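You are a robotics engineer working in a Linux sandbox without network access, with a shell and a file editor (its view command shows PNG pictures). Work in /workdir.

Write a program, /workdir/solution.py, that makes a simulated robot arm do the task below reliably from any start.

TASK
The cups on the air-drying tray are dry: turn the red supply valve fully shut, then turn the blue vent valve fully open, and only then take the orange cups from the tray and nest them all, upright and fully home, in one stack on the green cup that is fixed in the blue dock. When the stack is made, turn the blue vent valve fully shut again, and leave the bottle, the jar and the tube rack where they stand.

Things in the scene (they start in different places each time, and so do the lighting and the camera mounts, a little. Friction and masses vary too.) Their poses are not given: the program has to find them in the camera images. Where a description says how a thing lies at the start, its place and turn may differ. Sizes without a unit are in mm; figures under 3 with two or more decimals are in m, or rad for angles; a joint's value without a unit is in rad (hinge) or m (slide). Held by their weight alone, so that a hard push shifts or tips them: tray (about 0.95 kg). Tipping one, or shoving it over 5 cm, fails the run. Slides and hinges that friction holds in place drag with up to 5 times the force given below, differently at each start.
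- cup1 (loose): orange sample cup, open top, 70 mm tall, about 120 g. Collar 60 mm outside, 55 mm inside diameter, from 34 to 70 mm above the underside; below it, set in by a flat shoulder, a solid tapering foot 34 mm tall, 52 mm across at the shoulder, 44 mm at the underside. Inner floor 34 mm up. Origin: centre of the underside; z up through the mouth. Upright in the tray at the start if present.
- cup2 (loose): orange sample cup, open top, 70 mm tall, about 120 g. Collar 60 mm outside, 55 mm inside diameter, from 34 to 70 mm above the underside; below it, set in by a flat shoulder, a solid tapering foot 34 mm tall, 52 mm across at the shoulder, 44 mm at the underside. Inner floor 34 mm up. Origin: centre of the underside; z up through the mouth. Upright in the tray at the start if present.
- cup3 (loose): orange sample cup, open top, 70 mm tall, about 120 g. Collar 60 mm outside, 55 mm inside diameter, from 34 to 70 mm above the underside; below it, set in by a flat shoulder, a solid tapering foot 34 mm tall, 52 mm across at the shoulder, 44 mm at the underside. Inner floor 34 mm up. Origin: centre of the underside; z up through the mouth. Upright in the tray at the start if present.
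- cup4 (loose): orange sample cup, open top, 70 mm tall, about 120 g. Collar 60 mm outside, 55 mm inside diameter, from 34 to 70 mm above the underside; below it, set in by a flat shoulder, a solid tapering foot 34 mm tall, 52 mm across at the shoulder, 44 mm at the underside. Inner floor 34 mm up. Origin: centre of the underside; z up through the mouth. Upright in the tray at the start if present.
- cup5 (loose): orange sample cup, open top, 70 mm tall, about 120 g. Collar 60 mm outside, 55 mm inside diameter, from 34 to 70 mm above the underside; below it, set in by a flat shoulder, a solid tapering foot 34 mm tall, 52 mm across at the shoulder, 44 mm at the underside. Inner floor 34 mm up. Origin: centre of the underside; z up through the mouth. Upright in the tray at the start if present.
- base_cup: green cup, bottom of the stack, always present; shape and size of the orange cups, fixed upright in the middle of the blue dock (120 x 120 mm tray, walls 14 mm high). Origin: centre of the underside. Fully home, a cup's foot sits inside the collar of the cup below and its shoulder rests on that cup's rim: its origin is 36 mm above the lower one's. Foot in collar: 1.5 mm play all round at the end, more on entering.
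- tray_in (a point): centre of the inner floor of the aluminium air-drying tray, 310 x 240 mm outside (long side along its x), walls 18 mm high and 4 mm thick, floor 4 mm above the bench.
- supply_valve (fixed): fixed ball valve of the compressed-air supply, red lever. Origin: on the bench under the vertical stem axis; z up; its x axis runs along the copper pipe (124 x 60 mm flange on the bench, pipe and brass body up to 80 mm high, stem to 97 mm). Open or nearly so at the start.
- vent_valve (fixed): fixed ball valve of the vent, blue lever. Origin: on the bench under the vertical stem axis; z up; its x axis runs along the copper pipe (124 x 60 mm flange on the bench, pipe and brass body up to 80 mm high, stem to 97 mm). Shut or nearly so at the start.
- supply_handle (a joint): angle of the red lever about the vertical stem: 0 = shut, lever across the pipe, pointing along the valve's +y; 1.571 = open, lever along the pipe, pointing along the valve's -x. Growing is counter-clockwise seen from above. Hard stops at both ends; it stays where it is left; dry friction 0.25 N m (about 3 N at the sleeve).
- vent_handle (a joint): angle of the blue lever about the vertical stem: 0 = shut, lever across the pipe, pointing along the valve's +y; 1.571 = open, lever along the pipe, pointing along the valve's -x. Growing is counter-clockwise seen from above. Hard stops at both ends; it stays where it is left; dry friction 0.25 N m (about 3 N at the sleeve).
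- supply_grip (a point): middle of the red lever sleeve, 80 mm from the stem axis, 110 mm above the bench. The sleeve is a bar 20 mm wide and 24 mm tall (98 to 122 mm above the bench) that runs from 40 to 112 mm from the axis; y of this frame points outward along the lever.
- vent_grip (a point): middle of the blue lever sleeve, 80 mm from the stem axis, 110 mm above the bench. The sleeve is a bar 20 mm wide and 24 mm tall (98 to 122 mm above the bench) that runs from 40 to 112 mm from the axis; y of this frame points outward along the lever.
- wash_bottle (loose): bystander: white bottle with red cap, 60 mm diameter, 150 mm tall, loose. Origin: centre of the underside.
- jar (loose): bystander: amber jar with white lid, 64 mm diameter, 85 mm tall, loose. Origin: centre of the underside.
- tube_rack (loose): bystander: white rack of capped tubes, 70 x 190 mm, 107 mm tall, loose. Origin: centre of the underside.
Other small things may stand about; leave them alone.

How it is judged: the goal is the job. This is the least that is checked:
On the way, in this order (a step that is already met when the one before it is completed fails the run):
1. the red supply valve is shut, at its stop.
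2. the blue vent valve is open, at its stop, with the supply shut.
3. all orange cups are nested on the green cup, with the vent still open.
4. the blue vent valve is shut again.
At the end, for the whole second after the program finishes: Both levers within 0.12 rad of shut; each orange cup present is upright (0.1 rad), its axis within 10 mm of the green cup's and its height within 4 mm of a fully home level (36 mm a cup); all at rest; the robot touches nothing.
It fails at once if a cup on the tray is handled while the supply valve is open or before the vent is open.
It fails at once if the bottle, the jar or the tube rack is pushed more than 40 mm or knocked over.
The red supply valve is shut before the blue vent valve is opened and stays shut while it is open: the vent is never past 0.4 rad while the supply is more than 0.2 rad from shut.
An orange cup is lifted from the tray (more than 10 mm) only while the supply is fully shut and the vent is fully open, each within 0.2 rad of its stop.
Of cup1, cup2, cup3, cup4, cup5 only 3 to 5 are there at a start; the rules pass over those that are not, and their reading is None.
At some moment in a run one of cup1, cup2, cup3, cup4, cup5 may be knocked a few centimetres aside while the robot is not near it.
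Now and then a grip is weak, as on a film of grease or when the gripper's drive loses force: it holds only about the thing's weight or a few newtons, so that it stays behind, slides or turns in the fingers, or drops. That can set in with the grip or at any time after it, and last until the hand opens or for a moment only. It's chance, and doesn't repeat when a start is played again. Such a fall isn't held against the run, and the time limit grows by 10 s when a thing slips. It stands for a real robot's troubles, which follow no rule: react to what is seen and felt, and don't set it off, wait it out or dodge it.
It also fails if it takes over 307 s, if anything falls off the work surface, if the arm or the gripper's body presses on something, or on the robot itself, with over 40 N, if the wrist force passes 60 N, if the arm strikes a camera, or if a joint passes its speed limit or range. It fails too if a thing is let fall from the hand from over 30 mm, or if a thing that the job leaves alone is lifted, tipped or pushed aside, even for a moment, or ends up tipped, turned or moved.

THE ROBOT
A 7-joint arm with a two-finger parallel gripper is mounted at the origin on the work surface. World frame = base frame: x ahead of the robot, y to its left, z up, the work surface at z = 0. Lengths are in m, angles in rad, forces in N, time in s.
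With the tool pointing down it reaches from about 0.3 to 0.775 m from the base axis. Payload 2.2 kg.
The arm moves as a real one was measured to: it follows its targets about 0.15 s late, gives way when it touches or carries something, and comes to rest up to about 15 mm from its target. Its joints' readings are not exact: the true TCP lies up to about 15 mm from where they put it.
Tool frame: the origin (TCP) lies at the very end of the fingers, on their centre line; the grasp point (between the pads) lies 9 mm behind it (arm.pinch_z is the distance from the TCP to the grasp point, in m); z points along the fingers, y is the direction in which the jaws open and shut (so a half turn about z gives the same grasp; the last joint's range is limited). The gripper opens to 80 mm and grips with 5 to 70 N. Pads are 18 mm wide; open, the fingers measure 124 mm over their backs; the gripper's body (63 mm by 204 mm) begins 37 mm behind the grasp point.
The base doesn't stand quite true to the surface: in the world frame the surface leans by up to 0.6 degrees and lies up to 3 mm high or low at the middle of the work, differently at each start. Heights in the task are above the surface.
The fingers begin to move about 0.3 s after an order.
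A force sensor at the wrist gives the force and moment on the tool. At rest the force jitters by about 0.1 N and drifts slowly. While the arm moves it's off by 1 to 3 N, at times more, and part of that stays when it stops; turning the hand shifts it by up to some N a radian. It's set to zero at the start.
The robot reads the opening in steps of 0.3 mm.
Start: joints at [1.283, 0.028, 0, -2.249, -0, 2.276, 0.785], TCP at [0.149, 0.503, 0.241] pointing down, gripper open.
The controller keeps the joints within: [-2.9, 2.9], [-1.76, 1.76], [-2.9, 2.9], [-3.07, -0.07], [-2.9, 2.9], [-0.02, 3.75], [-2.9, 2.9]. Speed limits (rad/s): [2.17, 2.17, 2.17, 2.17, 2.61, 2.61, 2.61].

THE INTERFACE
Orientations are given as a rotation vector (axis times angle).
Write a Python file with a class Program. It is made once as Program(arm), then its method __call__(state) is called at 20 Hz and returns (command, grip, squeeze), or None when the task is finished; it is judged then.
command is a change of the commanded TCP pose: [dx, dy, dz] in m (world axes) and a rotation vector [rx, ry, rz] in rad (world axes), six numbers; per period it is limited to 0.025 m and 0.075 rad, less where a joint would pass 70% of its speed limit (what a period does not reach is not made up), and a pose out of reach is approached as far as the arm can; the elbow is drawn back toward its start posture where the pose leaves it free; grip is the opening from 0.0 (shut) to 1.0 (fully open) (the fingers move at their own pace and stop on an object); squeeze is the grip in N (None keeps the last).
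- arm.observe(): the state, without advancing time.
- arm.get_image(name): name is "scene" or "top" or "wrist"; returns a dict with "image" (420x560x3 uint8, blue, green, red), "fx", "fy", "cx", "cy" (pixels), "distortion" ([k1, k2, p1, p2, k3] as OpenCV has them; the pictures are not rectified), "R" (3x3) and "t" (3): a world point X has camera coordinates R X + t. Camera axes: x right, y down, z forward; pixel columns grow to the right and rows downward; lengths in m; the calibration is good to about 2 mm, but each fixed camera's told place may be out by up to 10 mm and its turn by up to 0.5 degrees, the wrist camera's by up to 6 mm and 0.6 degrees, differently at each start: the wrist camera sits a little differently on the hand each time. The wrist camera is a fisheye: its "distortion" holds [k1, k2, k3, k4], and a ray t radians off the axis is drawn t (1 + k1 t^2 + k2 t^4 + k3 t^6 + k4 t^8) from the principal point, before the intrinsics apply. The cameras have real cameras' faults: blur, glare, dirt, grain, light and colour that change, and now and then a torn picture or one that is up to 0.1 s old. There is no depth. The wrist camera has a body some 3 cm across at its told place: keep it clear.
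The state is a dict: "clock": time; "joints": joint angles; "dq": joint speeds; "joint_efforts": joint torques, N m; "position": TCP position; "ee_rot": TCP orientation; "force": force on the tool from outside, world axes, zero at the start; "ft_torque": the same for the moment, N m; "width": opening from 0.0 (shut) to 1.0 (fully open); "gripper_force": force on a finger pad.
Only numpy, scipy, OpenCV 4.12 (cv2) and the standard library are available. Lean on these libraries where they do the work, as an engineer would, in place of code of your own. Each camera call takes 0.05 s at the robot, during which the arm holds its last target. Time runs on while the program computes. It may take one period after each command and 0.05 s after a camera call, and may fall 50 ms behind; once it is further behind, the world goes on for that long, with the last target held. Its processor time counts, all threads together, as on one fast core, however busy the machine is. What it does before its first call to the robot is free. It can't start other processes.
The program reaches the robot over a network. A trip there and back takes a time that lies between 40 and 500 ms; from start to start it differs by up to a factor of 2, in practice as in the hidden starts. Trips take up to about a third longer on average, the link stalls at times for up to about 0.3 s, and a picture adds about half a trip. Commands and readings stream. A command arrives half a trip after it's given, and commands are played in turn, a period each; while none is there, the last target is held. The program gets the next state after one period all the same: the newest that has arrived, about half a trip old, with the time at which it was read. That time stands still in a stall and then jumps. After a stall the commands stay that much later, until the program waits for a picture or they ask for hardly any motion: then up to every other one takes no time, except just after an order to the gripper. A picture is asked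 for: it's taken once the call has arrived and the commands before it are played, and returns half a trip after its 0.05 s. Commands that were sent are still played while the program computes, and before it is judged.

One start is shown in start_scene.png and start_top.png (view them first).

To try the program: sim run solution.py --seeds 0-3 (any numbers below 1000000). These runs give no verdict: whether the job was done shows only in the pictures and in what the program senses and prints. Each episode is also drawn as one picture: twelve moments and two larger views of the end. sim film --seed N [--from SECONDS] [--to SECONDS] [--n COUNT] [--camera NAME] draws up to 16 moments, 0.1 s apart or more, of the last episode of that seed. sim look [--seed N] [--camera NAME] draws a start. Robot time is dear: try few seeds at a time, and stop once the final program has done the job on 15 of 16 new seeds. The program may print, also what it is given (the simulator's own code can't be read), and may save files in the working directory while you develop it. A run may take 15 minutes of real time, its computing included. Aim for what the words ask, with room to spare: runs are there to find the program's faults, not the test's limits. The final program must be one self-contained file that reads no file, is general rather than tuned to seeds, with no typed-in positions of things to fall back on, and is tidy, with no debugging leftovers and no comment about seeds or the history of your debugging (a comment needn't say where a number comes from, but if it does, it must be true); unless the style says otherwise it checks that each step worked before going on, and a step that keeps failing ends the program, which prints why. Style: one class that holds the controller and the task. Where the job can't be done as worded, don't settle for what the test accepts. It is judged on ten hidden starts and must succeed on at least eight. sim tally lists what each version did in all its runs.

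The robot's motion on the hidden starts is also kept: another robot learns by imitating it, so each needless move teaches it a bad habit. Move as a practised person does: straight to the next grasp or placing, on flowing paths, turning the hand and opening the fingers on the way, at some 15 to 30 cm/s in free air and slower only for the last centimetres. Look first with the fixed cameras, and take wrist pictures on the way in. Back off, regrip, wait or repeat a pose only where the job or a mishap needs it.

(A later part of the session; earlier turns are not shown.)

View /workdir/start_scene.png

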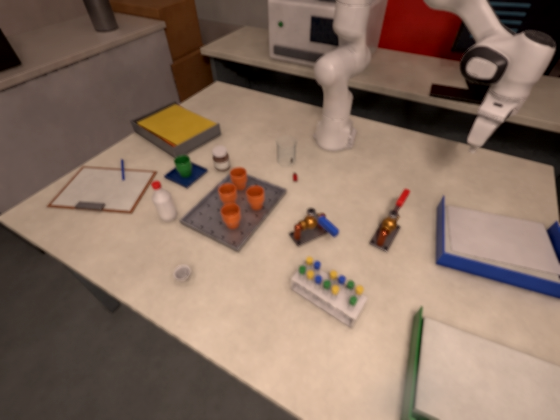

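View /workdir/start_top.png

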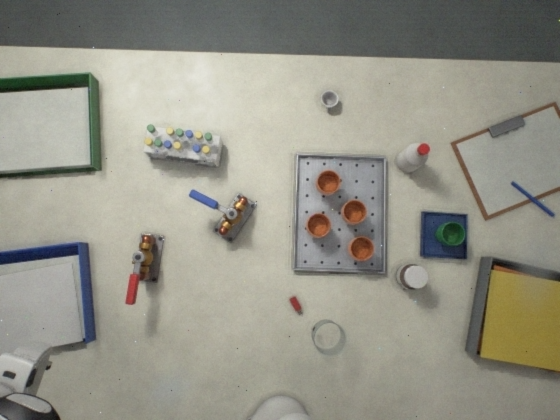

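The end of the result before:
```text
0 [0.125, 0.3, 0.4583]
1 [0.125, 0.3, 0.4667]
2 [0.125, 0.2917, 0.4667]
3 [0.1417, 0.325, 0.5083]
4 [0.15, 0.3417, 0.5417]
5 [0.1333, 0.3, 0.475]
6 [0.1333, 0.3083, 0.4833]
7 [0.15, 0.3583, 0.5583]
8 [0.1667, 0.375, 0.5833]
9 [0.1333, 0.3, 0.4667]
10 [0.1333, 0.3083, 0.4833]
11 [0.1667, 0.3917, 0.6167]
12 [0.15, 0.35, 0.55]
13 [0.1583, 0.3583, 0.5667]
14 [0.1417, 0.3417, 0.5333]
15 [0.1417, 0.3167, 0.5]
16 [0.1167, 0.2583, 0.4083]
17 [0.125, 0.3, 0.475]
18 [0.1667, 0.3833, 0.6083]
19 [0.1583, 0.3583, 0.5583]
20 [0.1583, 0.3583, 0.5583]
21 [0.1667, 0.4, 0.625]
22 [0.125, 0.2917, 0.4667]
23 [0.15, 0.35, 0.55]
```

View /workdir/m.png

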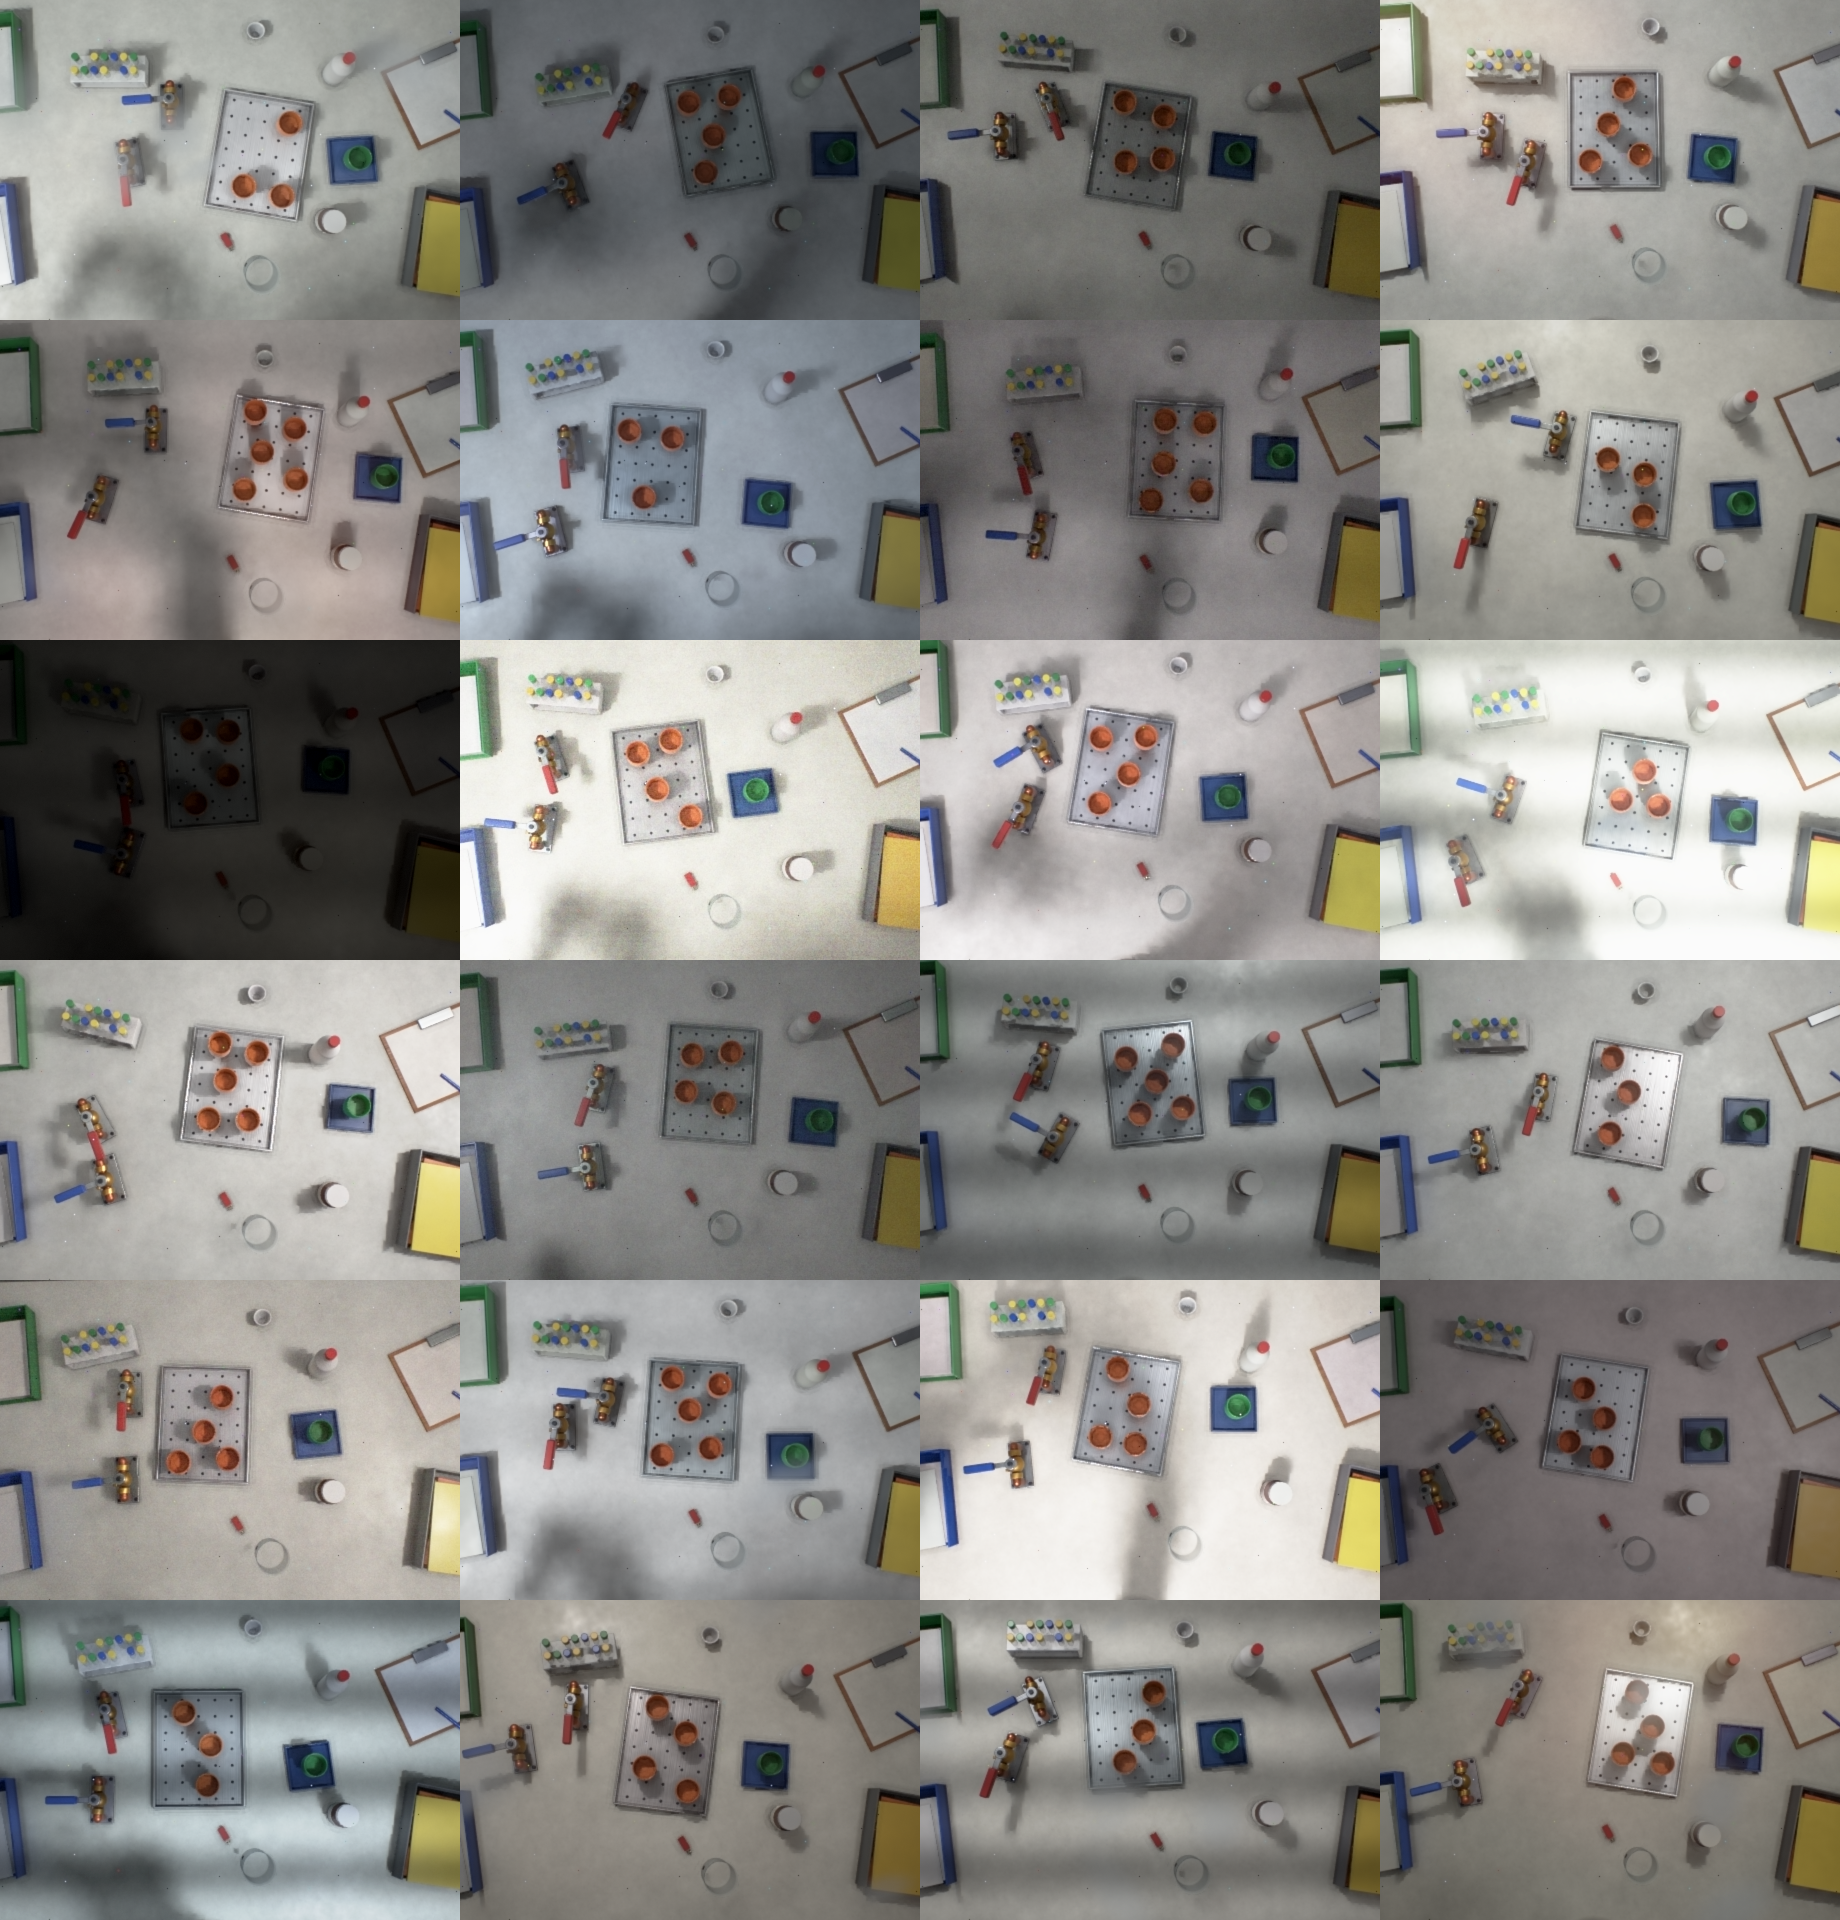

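```bash
cd /workdir; cat > a1.py <<'E'
import pickle,cv2,numpy as np
def bal(im):
    f=cv2.medianBlur(im,3).astype(np.float32)
    g=f.mean(2); 
    w=np.median(f[100:350,100:460].reshape(-1,3),0)
    return f/w
out=[]
for cam in ('top','scene'):
  out=[]
  for s in (0,8,11,23,9,14,19,21,13):
    d=pickle.load(open('d0/s%d.pk'%s,'rb'))[cam]
    f=bal(d['image'])
    c=(f+.03)/(f.sum(2,keepdims=True)+.09)
    o=np.clip(128+(c-1/3)*500,0,255).astype(np.uint8)
    out.append(cv2.resize(o[80:340,80:500],None,fx=1.5,fy=1.5))
  cv2.imwrite(cam+'.png',np.vstack([np.hstack(out[i:i+3]) for i in (0,3,6)]))
E
python3 a1.py
```

View /workdir/top.png

View /workdir/scene.png

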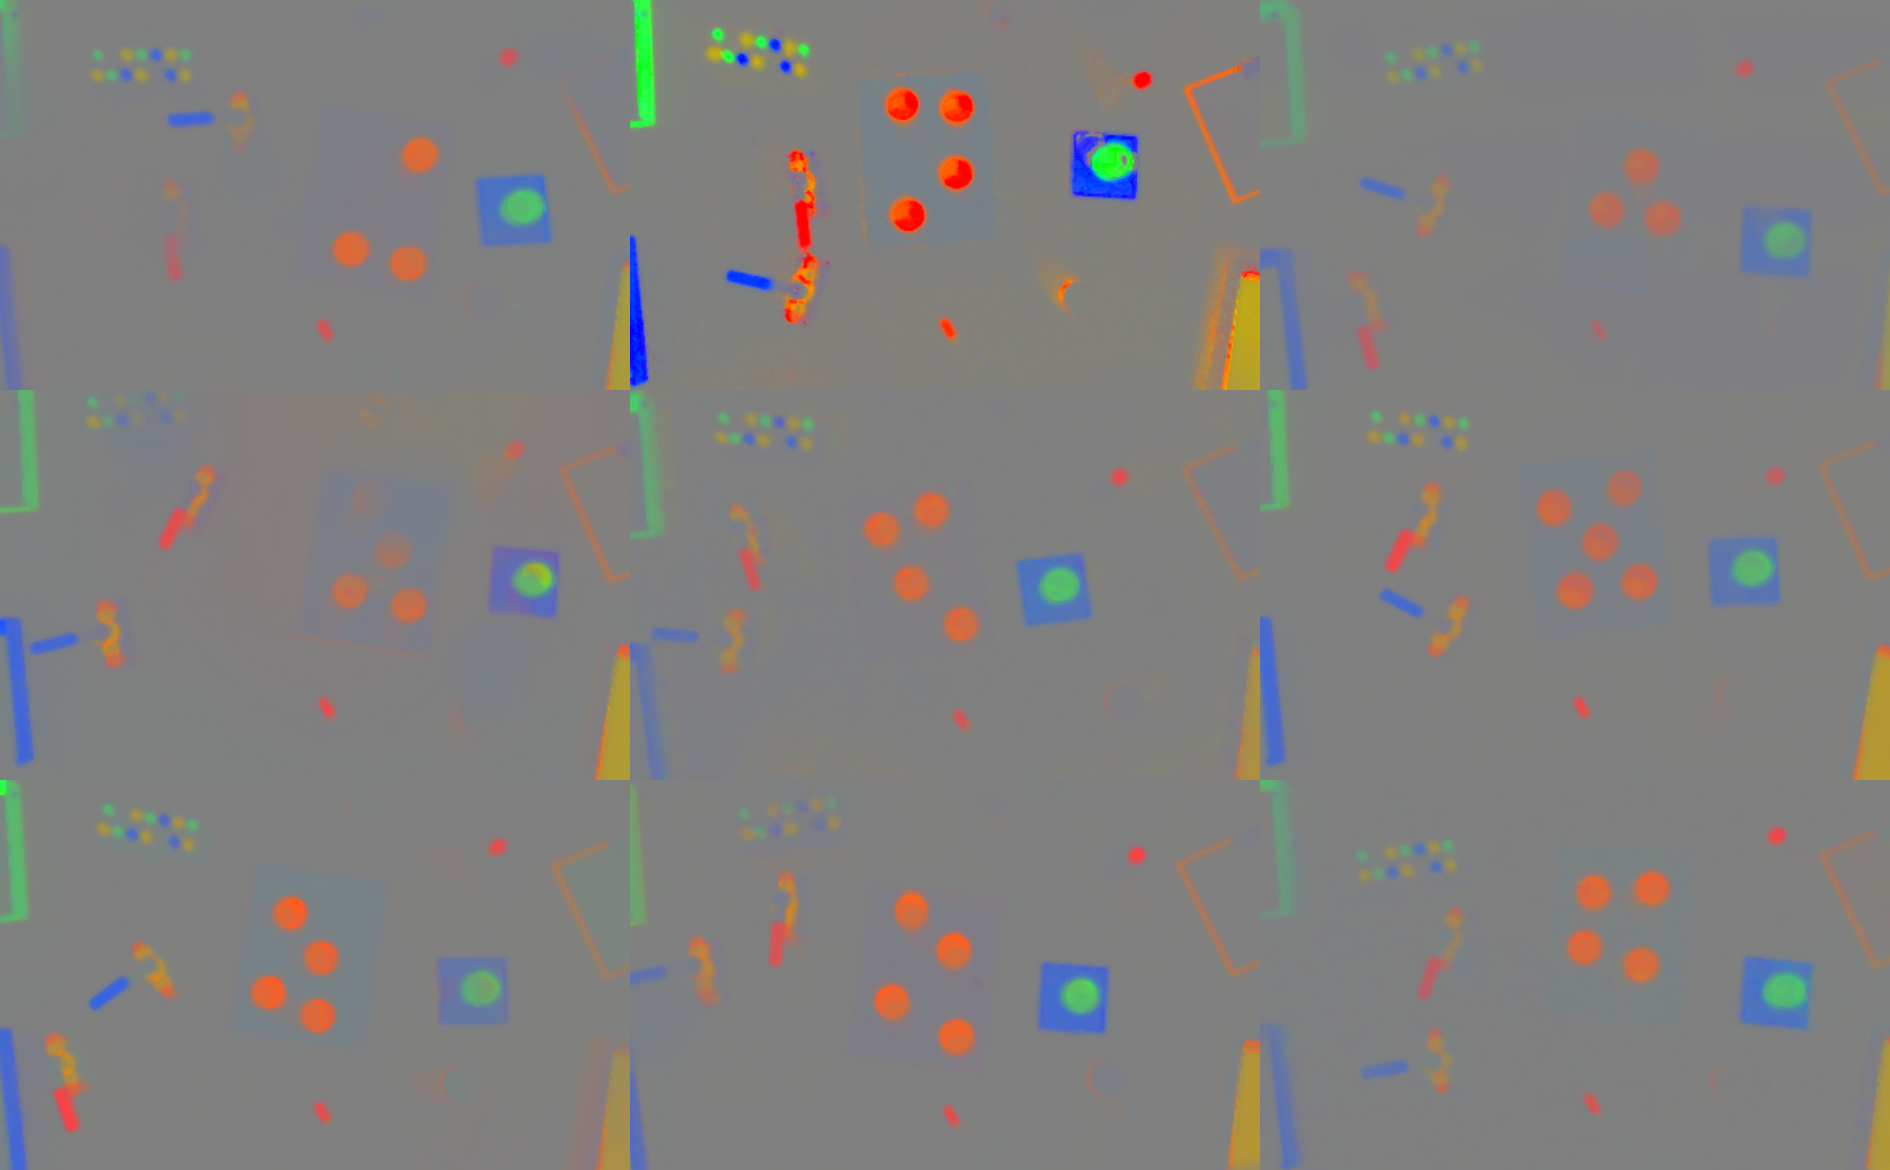

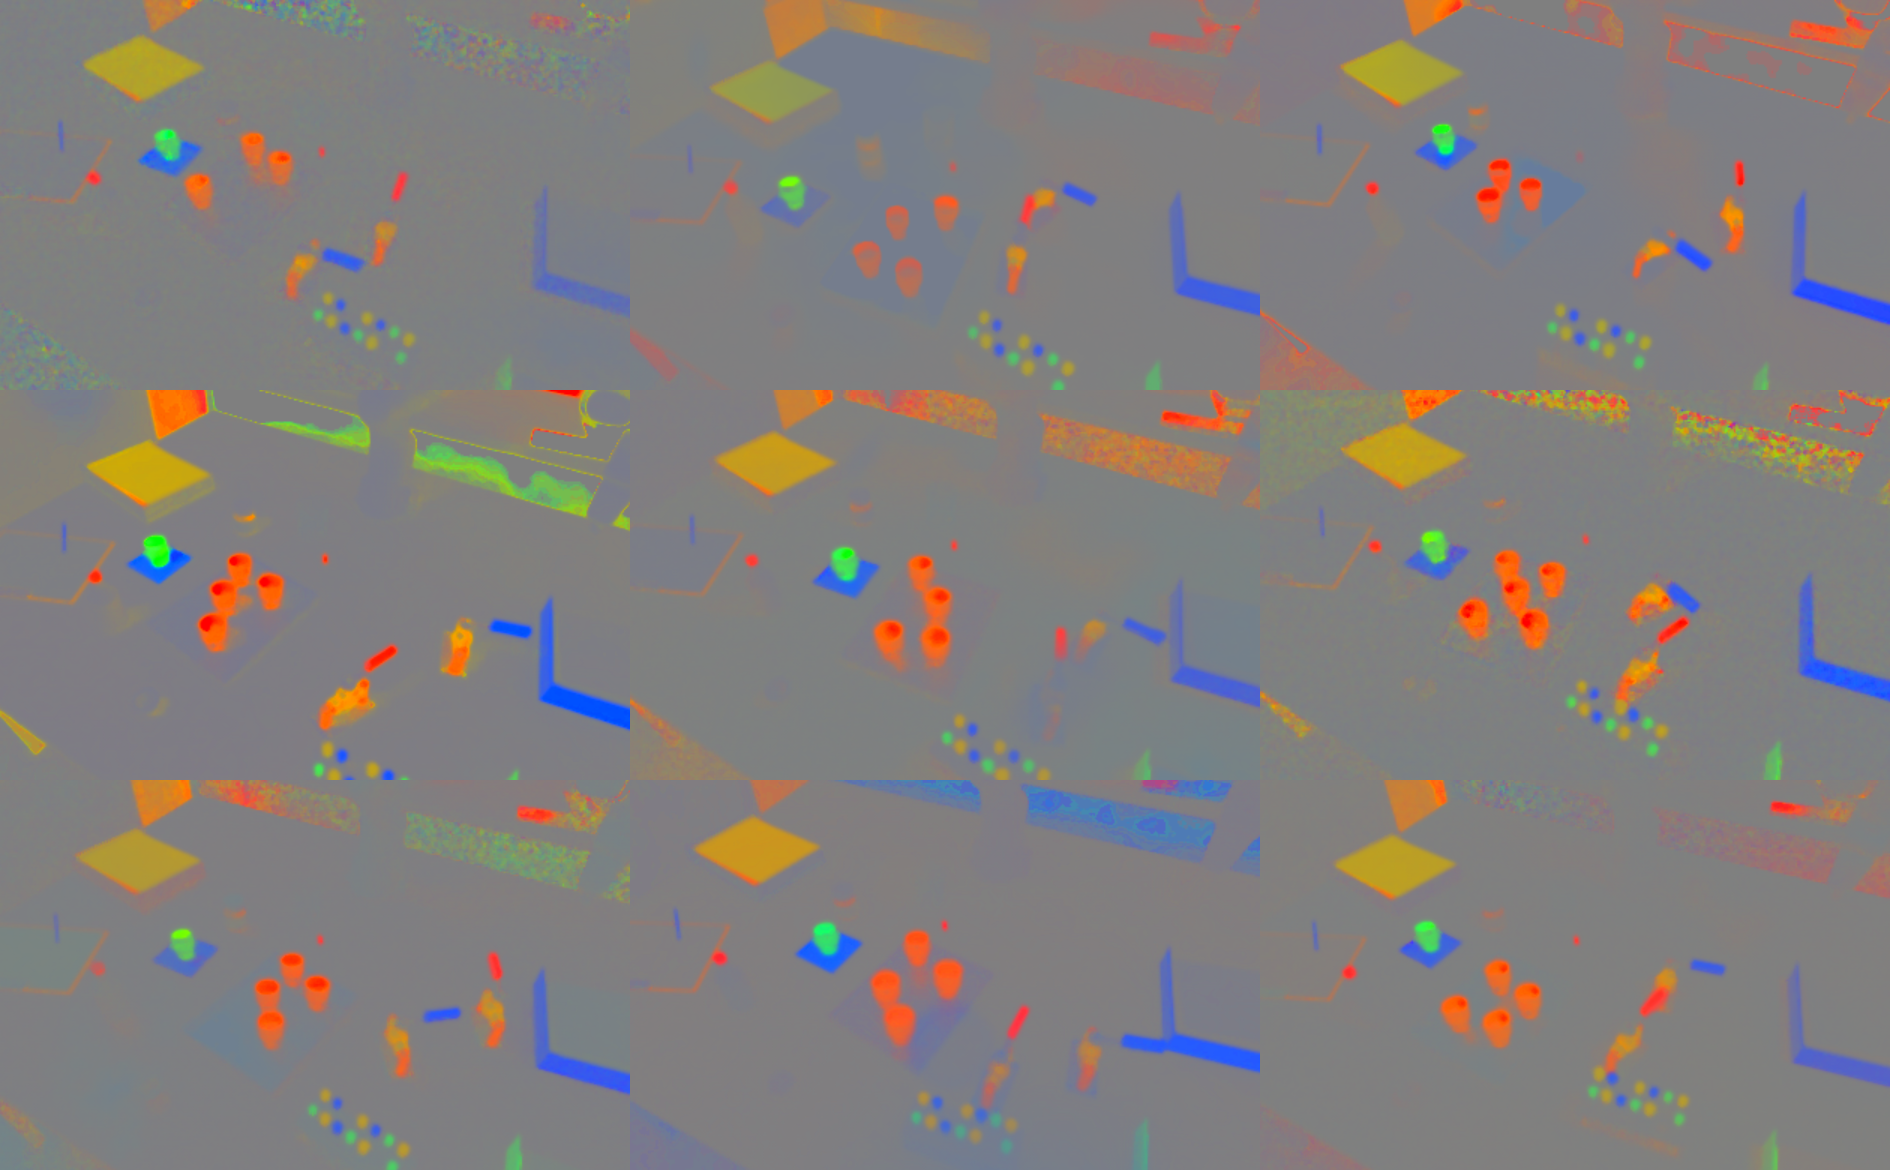

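```bash
cd /workdir; cat > v0.py <<'E'
import numpy as np, cv2
from scipy import ndimage
def unit(a): return np.array([np.cos(a),np.sin(a)])
def project(v,P):
    X=np.asarray(P,float)@v['R'].T+v['t']
    r=np.hypot(X[...,0],X[...,1])+1e-12; k=v['distortion']
    if len(k)==4:
        t=np.arctan2(r,X[...,2]); t2=t*t
        s=t*(1+t2*(k[0]+t2*(k[1]+t2*(k[2]+t2*k[3]))))/r
    else:
        q=(r/X[...,2])**2; s=(1+q*(k[0]+q*(k[1]+q*k[4])))/X[...,2]
    return np.stack([v['fx']*s*X[...,0]+v['cx'],v['fy']*s*X[...,1]+v['cy']],-1)
def prep(v):
    f=cv2.medianBlur(v['image'],3).astype(np.float32)
    w=np.median(f[80:340:4,100:460:4].reshape(-1,3),0)
    f=f/w+.03
    b,g,r=cv2.split(f/f.sum(2,keepdims=True))
    v['red']=np.maximum(r-g-np.abs(g-b),0); v['blue']=np.maximum(b-np.maximum(r,g),0); v['green']=np.maximum(g-np.maximum(r,b),0)
    v['orange']=np.maximum(r-np.maximum(g,b),0); v['brass']=np.maximum(np.minimum(r,g)-b,0)
    return v
def sample(v,c,P):
    uv=project(v,P).astype(np.float32); sh=uv.shape[:-1]
    if uv.ndim!=3: uv=uv.reshape(1,-1,2)
    return cv2.remap(v[c],uv,None,cv2.INTER_LINEAR).reshape(sh)
S=.004
X,Y=np.meshgrid(np.arange(.15,.85,S),np.arange(-.7,.7,S),indexing='ij')
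def plan(v,c,z): return sample(v,c,np.dstack([X,Y,np.full_like(X,z)]))
def disc(r,r0=-1):
    a=np.arange(-15,16)*S; d=np.hypot(*np.meshgrid(a,a)); k=((d<=r)&(d>r0)).astype(np.float32); return k/k.sum()
def peaks(sc,n,size=11):
    m=(sc==ndimage.maximum_filter(sc,size))&(sc>0); i,j=np.nonzero(m); o=np.argsort(-sc[i,j])[:n]; return list(zip(i[o],j[o]))
def cups(top,scene,c):
    m=plan(top,c,.065)
    inner=cv2.erode(cv2.blur(m,(2,2)),(disc(.02)>0).astype(np.uint8))
    sc=cv2.filter2D(m,-1,disc(.028)-disc(.046,.036))
    out=[]
    for i,j in peaks(sc,12):
        p=np.array([X[i,j],Y[i,j]])
        s2=sample(scene,c,[[*p,z] for z in (.04,.055,.07)]).mean()
        out.append((p.round(3).tolist(),*[round(float(x),3) for x in(sc[i,j],inner[i-1:i+2,j-1:j+2].max(),s2)]))
    return out
def valve(top,scene,c):
    m=plan(top,c,.112); a=np.arange(-15,16)*S; U,V=np.meshgrid(a,a,indexing='ij')
    A=np.arange(0,np.pi,np.pi/18); R=[]
    for t in A:
        u=np.abs(U*np.cos(t)+V*np.sin(t)); w=np.abs(-U*np.sin(t)+V*np.cos(t))
        k=np.clip((.036-u)/S+.5,0,1)*np.clip((.010-w)/S+.5,0,1); k2=((u<.055)&(w<.028))&~((u<.042)&(w<.017))
        R.append(cv2.filter2D(m,-1,(k/k.sum()-k2/k2.sum()).astype(np.float32)))
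    R=np.array(R); sc=R.max(0); out=[]
    for i,j in peaks(sc,25):
        p=np.array([X[i,j],Y[i,j]])
        for t in A[R[:,i,j].argmax()]+np.array([0,np.pi]):
            st=p-.076*unit(t)
            g=np.array([[st[0]+x,st[1]+y,.06] for x in np.linspace(-.025,.025,7) for y in np.linspace(-.025,.025,7)])
            br=sample(top,'brass',g).mean(); b2=sample(scene,'brass',g).mean()
            s2=sample(scene,c,[[*(p+x*unit(t)+y*unit(t+1.57)),.11] for x in(-.02,0,.02) for y in (-.02,-.01,0,.01,.02)]).mean()
            out.append((round(float(sc[i,j]*s2*br*b2)**.25,3),st,t,sc[i,j],s2,br,b2))
    out.sort(key=lambda o:-o[0]); return out
if __name__=='__main__':
    import pickle,time
    for s in range(24):
        d=pickle.load(open('d0/s%d.pk'%s,'rb')); t0=time.time(); T=prep(d['top']);Sc=prep(d['scene'])
        print(s,cups(T,Sc,'orange')[:8]); print('  ',cups(T,Sc,'green')[:2])
        for c in('red','blue'):
            o=valve(T,Sc,c); print('  ',c,[(x[0],x[1].round(3).tolist(),round(np.degrees(x[2]))) for x in o[:3]])
    print(time.time()-t0)
E
python3 v0.py
```

```text
0 [([0.442, -0.072], 0.208, 0.203, 0.232), ([0.602, -0.192], 0.205, 0.204, 0.26), ([0.418, -0.164], 0.195, 0.181, 0.254), ([0.766, -0.348], 0.067, 0.008, 0.002), ([0.31, -0.024], 0.062, 0.001, 0.094), ([0.426, 0.22], 0.056, 0.004, 0.006), ([0.398, -0.548], 0.045, 0.028, 0.078), ([0.702, 0.112], 0.034, 0.002, 0.215)]
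   [([0.51, -0.36], 0.149, 0.146, 0.238), ([0.842, 0.5], 0.03, 0.011, 0.032)]
   red [(0.058, [0.459, -0.098], 230), (0.042, [0.506, 0.212], 180), (0.022, [0.361, -0.214], 50)]
   blue [(0.071, [0.654, 0.112], 90), (0.02, [0.654, 0.264], 270), (0.019, [0.784, 0.202], 120)]
1 [([0.646, -0.02], 0.264, 0.264, 0.534), ([0.562, -0.08], 0.262, 0.263, 0.469), ([0.662, -0.124], 0.252, 0.223, 0.444), ([0.466, -0.056], 0.249, 0.255, 0.451), ([0.594, 0.172], 0.162, 0.01, 0.0), ([0.722, -0.356], 0.115, 0.014, 0.0), ([0.418, 0.28], 0.077, 0.014, 0.011), ([0.674, 0.116], 0.069, 0.008, 0.211)]
   [([0.514, -0.404], 0.226, 0.204, 0.366), ([0.846, 0.696], 0.167, 0.087, 0.0)]
   red [(0.116, [0.652, 0.134], 150), (0.088, [0.478, -0.068], 0), (0.054, [0.63, -0.068], 180)]
   blue [(0.093, [0.444, 0.293], 110), (0.03, [0.751, 0.222], 130), (0.023, [0.653, 0.338], 310)]
2 [([0.626, -0.072], 0.289, 0.267, 0.343), ([0.662, 0.028], 0.28, 0.243, 0.319), ([0.518, -0.072], 0.279, 0.256, 0.364), ([0.506, 0.024], 0.277, 0.244, 0.362), ([0.598, 0.204], 0.133, 0.009, 0.049), ([0.706, -0.36], 0.106, 0.017, 0.01), ([0.406, -0.544], 0.085, 0.058, 0.124), ([0.546, 0.336], 0.084, 0.007, 0.117)]
   [([0.534, -0.264], 0.26, 0.229, 0.229), ([0.67, 0.492], 0.045, 0.012, 0.004)]
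   red [(0.112, [0.661, 0.222], 200), (0.077, [0.538, -0.064], 0), (0.037, [0.58, -0.098], 150)]
   blue [(0.102, [0.579, 0.345], 100), (0.035, [0.503, -0.099], 350), (0.03, [0.832, 0.198], 120)]
3 [([0.674, -0.048], 0.236, 0.214, 0.331), ([0.578, -0.012], 0.23, 0.206, 0.338), ([0.482, 0.032], 0.226, 0.204, 0.346), ([0.502, -0.092], 0.224, 0.21, 0.342), ([0.406, 0.22], 0.12, 0.01, 0.034), ([0.746, -0.336], 0.09, 0.014, 0.006), ([0.514, 0.288], 0.074, 0.04, 0.045), ([0.398, -0.556], 0.065, 0.059, 0.09)]
   [([0.502, -0.292], 0.191, 0.18, 0.318), ([0.674, 0.484], 0.014, 0.0, 0.0)]
   red [(0.11, [0.477, 0.186], 160), (0.07, [0.596, -0.006], 330), (0.067, [0.516, 0.045], 320)]
   blue [(0.088, [0.542, 0.3], 90), (0.022, [0.677, 0.322], 310), (0.021, [0.664, 0.194], 30)]
4 [([0.638, -0.184], 0.243, 0.22, 0.395), ([0.686, -0.084], 0.233, 0.238, 0.413), ([0.578, -0.1], 0.22, 0.205, 0.333), ([0.51, -0.184], 0.216, 0.203, 0.317), ([0.482, -0.056], 0.212, 0.202, 0.274), ([0.39, 0.368], 0.137, 0.006, 0.0), ([0.71, -0.364], 0.094, 0.013, 0.006), ([0.394, -0.544], 0.085, 0.041, 0.048)]
   [([0.518, -0.412], 0.178, 0.158, 0.255), ([0.846, 0.688], 0.139, 0.027, 0.0)]
   red [(0.121, [0.461, 0.326], 160), (0.064, [0.584, -0.11], 300), (0.052, [0.67, -0.156], 90)]
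   blue [(0.107, [0.642, 0.18], 90), (0.024, [0.72, 0.175], 40), (0.02, [0.495, -0.195], 350)]
5 [([0.622, 0.116], 0.239, 0.226, 0.557), ([0.602, 0.008], 0.236, 0.233, 0.626), ([0.454, 0.08], 0.227, 0.221, 0.181), ([0.518, 0.276], 0.098, 0.006, 0.0), ([0.75, -0.296], 0.094, 0.019, 0.003), ([0.306, -0.028], 0.063, 0.003, 0.0), ([0.39, -0.54], 0.056, 0.052, 0.044), ([0.346, 0.312], 0.044, 0.009, 0.112)]
   [([0.434, -0.236], 0.147, 0.114, 0.402), ([0.846, 0.696], 0.053, 0.0, 0.0)]
   red [(0.088, [0.586, 0.268], 180), (0.04, [0.434, 0.268], 0), (0.022, [0.676, 0.154], 210)]
   blue [(0.103, [0.376, 0.325], 110), (0.022, [0.831, 0.306], 230), (0.022, [0.832, 0.235], 140)]
6 [([0.662, -0.08], 0.251, 0.258, 0.419), ([0.658, -0.18], 0.249, 0.25, 0.451), ([0.458, -0.044], 0.243, 0.233, 0.309), ([0.554, -0.076], 0.232, 0.235, 0.333), ([0.482, -0.172], 0.229, 0.217, 0.405), ([0.506, 0.272], 0.166, 0.01, 0.021), ([0.786, -0.388], 0.114, 0.016, 0.003), ([0.398, 0.228], 0.084, 0.018, 0.122)]
   [([0.574, -0.376], 0.239, 0.199, 0.512), ([0.846, 0.696], 0.193, 0.024, 0.0)]
   red [(0.081, [0.573, 0.29], 200), (0.053, [0.529, -0.062], 160), (0.047, [0.493, -0.022], 310)]
   blue [(0.075, [0.37, 0.236], 90), (0.022, [0.803, 0.178], 130), (0.015, [0.705, 0.294], 310)]
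7 [([0.418, -0.1], 0.227, 0.209, 0.43), ([0.522, -0.1], 0.223, 0.197, 0.403), ([0.554, -0.008], 0.209, 0.191, 0.436), ([0.31, 0.344], 0.139, 0.005, 0.011), ([0.726, -0.368], 0.102, 0.012, 0.0), ([0.402, -0.552], 0.068, 0.037, 0.205), ([0.594, 0.12], 0.066, 0.016, 0.057), ([0.306, -0.036], 0.065, 0.0, 0.0)]
   [([0.454, -0.344], 0.201, 0.178, 0.518), ([0.842, 0.696], 0.085, 0.001, 0.0)]
   red [(0.167, [0.389, 0.315], 170), (0.08, [0.554, -0.084], 90), (0.018, [0.772, -0.405], 140)]
   blue [(0.126, [0.621, 0.117], 80), (0.027, [0.74, 0.186], 60), (0.021, [0.512, -0.098], 210)]
8 [([0.494, 0.036], 0.628, 0.454, 0.237), ([0.566, -0.044], 0.62, 0.41, 0.159), ([0.682, 0.052], 0.601, 0.461, 0.13), ([0.682, -0.04], 0.566, 0.369, 0.131), ([0.486, 0.208], 0.344, 0.024, 0.004), ([0.738, -0.356], 0.264, 0.035, 0.016), ([0.578, 0.216], 0.188, 0.001, 0.12), ([0.394, 0.2], 0.183, 0.037, 0.315)]
   [([0.594, -0.308], 0.469, 0.181, 0.234), ([0.718, 0.488], 0.212, 0.022, 0.119)]
   red [(0.158, [0.398, 0.204], 0), (0.143, [0.55, 0.204], 180), (0.028, [0.56, -0.01], 150)]
   blue [(0.17, [0.369, 0.213], 80), (0.029, [0.792, 0.222], 120), (0.028, [0.716, 0.354], 300)]
9 [([0.674, 0.016], 0.196, 0.195, 0.313), ([0.474, -0.028], 0.195, 0.187, 0.325), ([0.546, 0.052], 0.195, 0.186, 0.319), ([0.642, 0.1], 0.194, 0.185, 0.311), ([0.582, 0.324], 0.107, 0.017, 0.0), ([0.718, -0.312], 0.083, 0.012, 0.0), ([0.314, -0.024], 0.061, 0.001, 0.01), ([0.402, -0.544], 0.048, 0.049, 0.127)]
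   [([0.538, -0.2], 0.151, 0.14, 0.307), ([0.846, 0.224], 0.04, 0.0, 0.0)]
   red [(0.084, [0.555, 0.078], 20), (0.075, [0.609, 0.082], 200), (0.034, [0.541, 0.002], 200)]
   blue [(0.07, [0.453, 0.357], 80), (0.023, [0.844, 0.226], 120), (0.02, [0.868, 0.294], 210)]
10 [([0.638, 0.088], 0.227, 0.226, 0.526), ([0.646, -0.028], 0.223, 0.219, 0.546), ([0.55, 0.012], 0.22, 0.212, 0.526), ([0.47, 0.084], 0.219, 0.214, 0.537), ([0.386, 0.332], 0.108, 0.012, 0.0), ([0.758, -0.336], 0.095, 0.017, 0.0), ([0.598, 0.228], 0.059, 0.005, 0.101), ([0.482, 0.264], 0.059, 0.013, 0.079)]
   [([0.498, -0.244], 0.143, 0.144, 0.532), ([0.846, 0.696], 0.055, 0.0, 0.0)]
   red [(0.114, [0.456, 0.278], 150), (0.06, [0.56, 0.05], 30), (0.023, [0.587, 0.074], 230)]
   blue [(0.11, [0.616, 0.246], 120), (0.032, [0.642, 0.288], 0), (0.017, [0.673, 0.009], 80)]
11 [([0.482, -0.14], 0.142, 0.139, 0.47), ([0.498, -0.044], 0.141, 0.138, 0.441), ([0.57, -0.108], 0.139, 0.142, 0.55), ([0.27, 0.352], 0.07, 0.003, 0.028), ([0.738, -0.284], 0.052, 0.009, 0.019), ([0.474, 0.256], 0.037, 0.003, 0.026), ([0.394, -0.552], 0.034, 0.003, 0.029), ([0.534, 0.232], 0.033, 0.004, 0.138)]
   [([0.446, -0.344], 0.077, 0.051, 0.362), ([0.846, 0.696], 0.049, 0.053, 0.0)]
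   red [(0.097, [0.345, 0.366], 200), (0.072, [0.509, -0.046], 310), (0.027, [0.203, 0.314], 20)]
   blue [(0.091, [0.504, 0.253], 70), (0.024, [0.791, 0.186], 130), (0.02, [0.781, 0.286], 200)]
12 [([0.678, -0.104], 0.238, 0.219, 0.23), ([0.702, -0.008], 0.233, 0.189, 0.29), ([0.606, -0.02], 0.227, 0.216, 0.275), ([0.506, -0.076], 0.221, 0.212, 0.267), ([0.506, 0.02], 0.22, 0.212, 0.308), ([0.45, 0.3], 0.118, 0.018, 0.007), ([0.414, 0.296], 0.088, 0.009, 0.27), ([0.706, -0.296], 0.076, 0.011, 0.0)]
   [([0.542, -0.36], 0.145, 0.086, 0.096), ([0.846, 0.696], 0.054, 0.0, 0.0)]
   red [(0.105, [0.505, 0.314], 200), (0.081, [0.363, 0.262], 20), (0.066, [0.674, -0.024], 180)]
   blue [(0.082, [0.352, 0.273], 110), (0.018, [0.711, 0.263], 10), (0.014, [0.78, 0.229], 110)]
13 [([0.678, -0.132], 0.215, 0.214, 0.276), ([0.674, -0.032], 0.211, 0.205, 0.264), ([0.578, -0.016], 0.208, 0.204, 0.286), ([0.546, -0.112], 0.192, 0.18, 0.281), ([0.77, -0.348], 0.097, 0.019, 0.005), ([0.534, 0.244], 0.075, 0.001, 0.001), ([0.318, -0.028], 0.06, 0.0, 0.012), ([0.402, -0.544], 0.05, 0.044, 0.103)]
   [([0.502, -0.352], 0.136, 0.125, 0.268), ([0.834, 0.508], 0.023, 0.006, 0.071)]
   red [(0.09, [0.597, 0.214], 160), (0.072, [0.55, -0.028], 270), (0.062, [0.6, 0.014], 330)]
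   blue [(0.087, [0.391, 0.237], 100), (0.029, [0.664, 0.195], 40), (0.016, [0.757, 0.313], 190)]
14 [([0.498, -0.008], 0.182, 0.169, 0.422), ([0.638, 0.032], 0.177, 0.164, 0.41), ([0.518, -0.116], 0.173, 0.158, 0.401), ([0.582, -0.048], 0.16, 0.143, 0.422), ([0.562, 0.284], 0.15, 0.011, 0.0), ([0.678, -0.088], 0.122, 0.104, 0.431), ([0.306, -0.024], 0.07, 0.002, 0.0), ([0.398, -0.54], 0.07, 0.056, 0.07)]
   [([0.846, 0.696], 0.127, 0.026, 0.0), ([0.546, -0.308], 0.122, 0.101, 0.289)]
   red [(0.14, [0.625, 0.254], 160), (0.081, [0.512, -0.002], 330), (0.053, [0.644, -0.078], 150)]
   blue [(0.12, [0.428, 0.206], 60), (0.02, [0.788, 0.194], 120), (0.019, [0.642, 0.284], 0)]
15 [([0.458, -0.012], 0.193, 0.186, 0.579), ([0.654, -0.016], 0.171, 0.168, 0.546), ([0.566, -0.06], 0.145, 0.13, 0.579), ([0.49, 0.188], 0.132, 0.01, 0.0), ([0.406, -0.544], 0.08, 0.024, 0.116), ([0.382, 0.304], 0.068, 0.016, 0.082), ([0.306, -0.028], 0.062, 0.001, 0.0), ([0.774, -0.288], 0.054, 0.009, 0.0)]
   [([0.502, -0.376], 0.116, 0.085, 0.47), ([0.654, 0.496], 0.049, 0.007, 0.121)]
   red [(0.116, [0.553, 0.158], 160), (0.057, [0.566, -0.02], 0), (0.039, [0.63, -0.048], 180)]
   blue [(0.134, [0.407, 0.313], 100), (0.02, [0.656, 0.219], 40), (0.017, [0.665, 0.362], 310)]
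16 [([0.458, 0.108], 0.24, 0.216, 0.313), ([0.622, -0.004], 0.24, 0.216, 0.127), ([0.462, -0.016], 0.236, 0.223, 0.315), ([0.534, 0.044], 0.226, 0.216, 0.309), ([0.582, 0.248], 0.15, 0.02, 0.13), ([0.726, -0.288], 0.091, 0.015, 0.0), ([0.386, 0.244], 0.063, 0.024, 0.012), ([0.298, -0.036], 0.062, 0.001, 0.011)]
   [([0.846, 0.696], 0.125, 0.046, 0.0), ([0.526, -0.256], 0.122, 0.107, 0.017)]
   red [(0.099, [0.646, 0.244], 180), (0.047, [0.494, 0.244], 0), (0.038, [0.602, 0.036], 180)]
   blue [(0.09, [0.41, 0.248], 90), (0.02, [0.824, 0.263], 140), (0.015, [0.725, 0.222], 50)]
17 [([0.642, 0.04], 0.26, 0.24, 0.628), ([0.562, -0.004], 0.25, 0.235, 0.548), ([0.466, -0.056], 0.249, 0.238, 0.481), ([0.626, -0.08], 0.245, 0.211, 0.575), ([0.45, 0.064], 0.239, 0.222, 0.527), ([0.682, -0.34], 0.107, 0.018, 0.0), ([0.454, 0.336], 0.104, 0.003, 0.0), ([0.386, -0.536], 0.063, 0.047, 0.045)]
   [([0.458, -0.268], 0.112, 0.057, 0.368), ([0.846, 0.696], 0.109, 0.07, 0.0)]
   red [(0.092, [0.517, 0.319], 170), (0.061, [0.63, 0.004], 180), (0.027, [0.533, -0.022], 200)]
   blue [(0.1, [0.594, 0.208], 90), (0.026, [0.776, 0.238], 120), (0.019, [0.7, 0.37], 300)]
18 [([0.666, 0.072], 0.21, 0.206, 0.542), ([0.474, 0.024], 0.203, 0.203, 0.315), ([0.49, 0.112], 0.2, 0.195, 0.207), ([0.574, 0.016], 0.199, 0.202, 0.518), ([0.61, 0.276], 0.116, 0.001, 0.0), ([0.734, -0.3], 0.076, 0.008, 0.0), ([0.446, 0.32], 0.055, 0.007, 0.031), ([0.314, -0.028], 0.052, 0.003, 0.0)]
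   [([0.578, -0.236], 0.152, 0.137, 0.433), ([0.846, 0.696], 0.059, 0.0, 0.0)]
   red [(0.083, [0.669, 0.246], 160), (0.06, [0.575, 0.051], 10), (0.051, [0.486, 0.02], 0)]
   blue [(0.088, [0.415, 0.325], 100), (0.032, [0.86, 0.325], 220), (0.032, [0.691, 0.083], 260)]
19 [([0.65, 0.032], 0.255, 0.223, 0.27), ([0.514, 0.068], 0.251, 0.236, 0.322), ([0.474, -0.012], 0.23, 0.22, 0.334), ([0.574, -0.02], 0.227, 0.21, 0.323), ([0.322, 0.4], 0.153, 0.008, 0.039), ([0.766, -0.32], 0.08, 0.006, 0.0), ([0.318, -0.024], 0.072, 0.004, 0.041), ([0.53, 0.244], 0.071, 0.007, 0.101)]
   [([0.522, -0.288], 0.099, 0.074, 0.196), ([0.846, 0.696], 0.062, 0.015, 0.0)]
   red [(0.146, [0.393, 0.41], 200), (0.077, [0.49, -0.024], 0), (0.075, [0.546, -0.02], 180)]
   blue [(0.125, [0.555, 0.266], 130), (0.031, [0.457, 0.382], 310), (0.023, [0.616, 0.021], 320)]
20 [([0.426, 0.004], 0.231, 0.217, 0.153), ([0.614, 0.064], 0.221, 0.216, 0.039), ([0.526, -0.004], 0.209, 0.204, 0.062), ([0.546, 0.252], 0.135, 0.013, 0.076), ([0.714, -0.352], 0.091, 0.01, 0.0), ([0.422, 0.272], 0.069, 0.001, 0.2), ([0.398, -0.564], 0.062, 0.045, 0.18), ([0.358, 0.276], 0.06, 0.009, 0.072)]
   [([0.478, -0.272], 0.159, 0.138, 0.093), ([0.846, 0.696], 0.107, 0.015, 0.0)]
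   red [(0.099, [0.613, 0.257], 190), (0.025, [0.463, 0.231], 10), (0.013, [0.688, 0.297], 220)]
   blue [(0.145, [0.39, 0.28], 90), (0.044, [0.654, 0.268], 0), (0.029, [0.815, 0.19], 130)]
21 [([0.446, -0.032], 0.236, 0.212, 0.3), ([0.59, -0.032], 0.231, 0.196, 0.288), ([0.506, 0.076], 0.23, 0.194, 0.297), ([0.662, 0.04], 0.207, 0.175, 0.265), ([0.61, 0.26], 0.129, 0.019, 0.0), ([0.75, -0.352], 0.101, 0.011, 0.0), ([0.406, -0.54], 0.075, 0.062, 0.079), ([0.314, -0.02], 0.068, 0.001, 0.035)]
   [([0.51, -0.244], 0.168, 0.154, 0.229), ([0.674, 0.496], 0.034, 0.002, 0.041)]
   red [(0.071, [0.673, 0.243], 170), (0.034, [0.45, 0.048], 270), (0.022, [0.588, 0.41], 210)]
   blue [(0.07, [0.563, 0.397], 100), (0.024, [0.702, 0.26], 0), (0.017, [0.748, 0.151], 40)]
22 [([0.67, -0.032], 0.252, 0.209, 0.321), ([0.57, -0.004], 0.225, 0.194, 0.33), ([0.494, 0.044], 0.204, 0.168, 0.319), ([0.446, 0.38], 0.137, 0.009, 0.001), ([0.778, -0.3], 0.096, 0.011, 0.002), ([0.398, -0.552], 0.096, 0.052, 0.159), ([0.638, 0.252], 0.076, 0.002, 0.091), ([0.306, -0.036], 0.065, 0.002, 0.0)]
   [([0.546, -0.208], 0.199, 0.182, 0.13), ([0.846, 0.696], 0.096, 0.0, 0.0)]
   red [(0.137, [0.517, 0.338], 160), (0.048, [0.532, 0.066], 300), (0.047, [0.6, 0.025], 320)]
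   blue [(0.108, [0.668, 0.27], 120), (0.031, [0.71, 0.272], 0), (0.02, [0.69, -0.072], 180)]
23 [([0.478, -0.172], 0.159, 0.137, 0.621), ([0.61, 0.228], 0.142, 0.028, 0.259), ([0.502, -0.068], 0.136, 0.119, 0.565), ([0.402, -0.56], 0.089, 0.043, 0.173), ([0.394, 0.328], 0.081, 0.012, 0.033), ([0.306, -0.036], 0.076, 0.007, 0.0), ([0.57, -0.144], 0.066, 0.047, 0.621), ([0.462, 0.336], 0.06, 0.001, 0.091)]
   [([0.53, -0.388], 0.113, 0.04, 0.5), ([0.846, 0.696], 0.096, 0.011, 0.0)]
   red [(0.119, [0.664, 0.19], 150), (0.048, [0.49, -0.14], 90), (0.039, [0.532, 0.266], 330)]
   blue [(0.138, [0.436, 0.337], 110), (0.032, [0.7, 0.194], 30), (0.026, [0.562, -0.14], 0)]
0.40038347244262695
```

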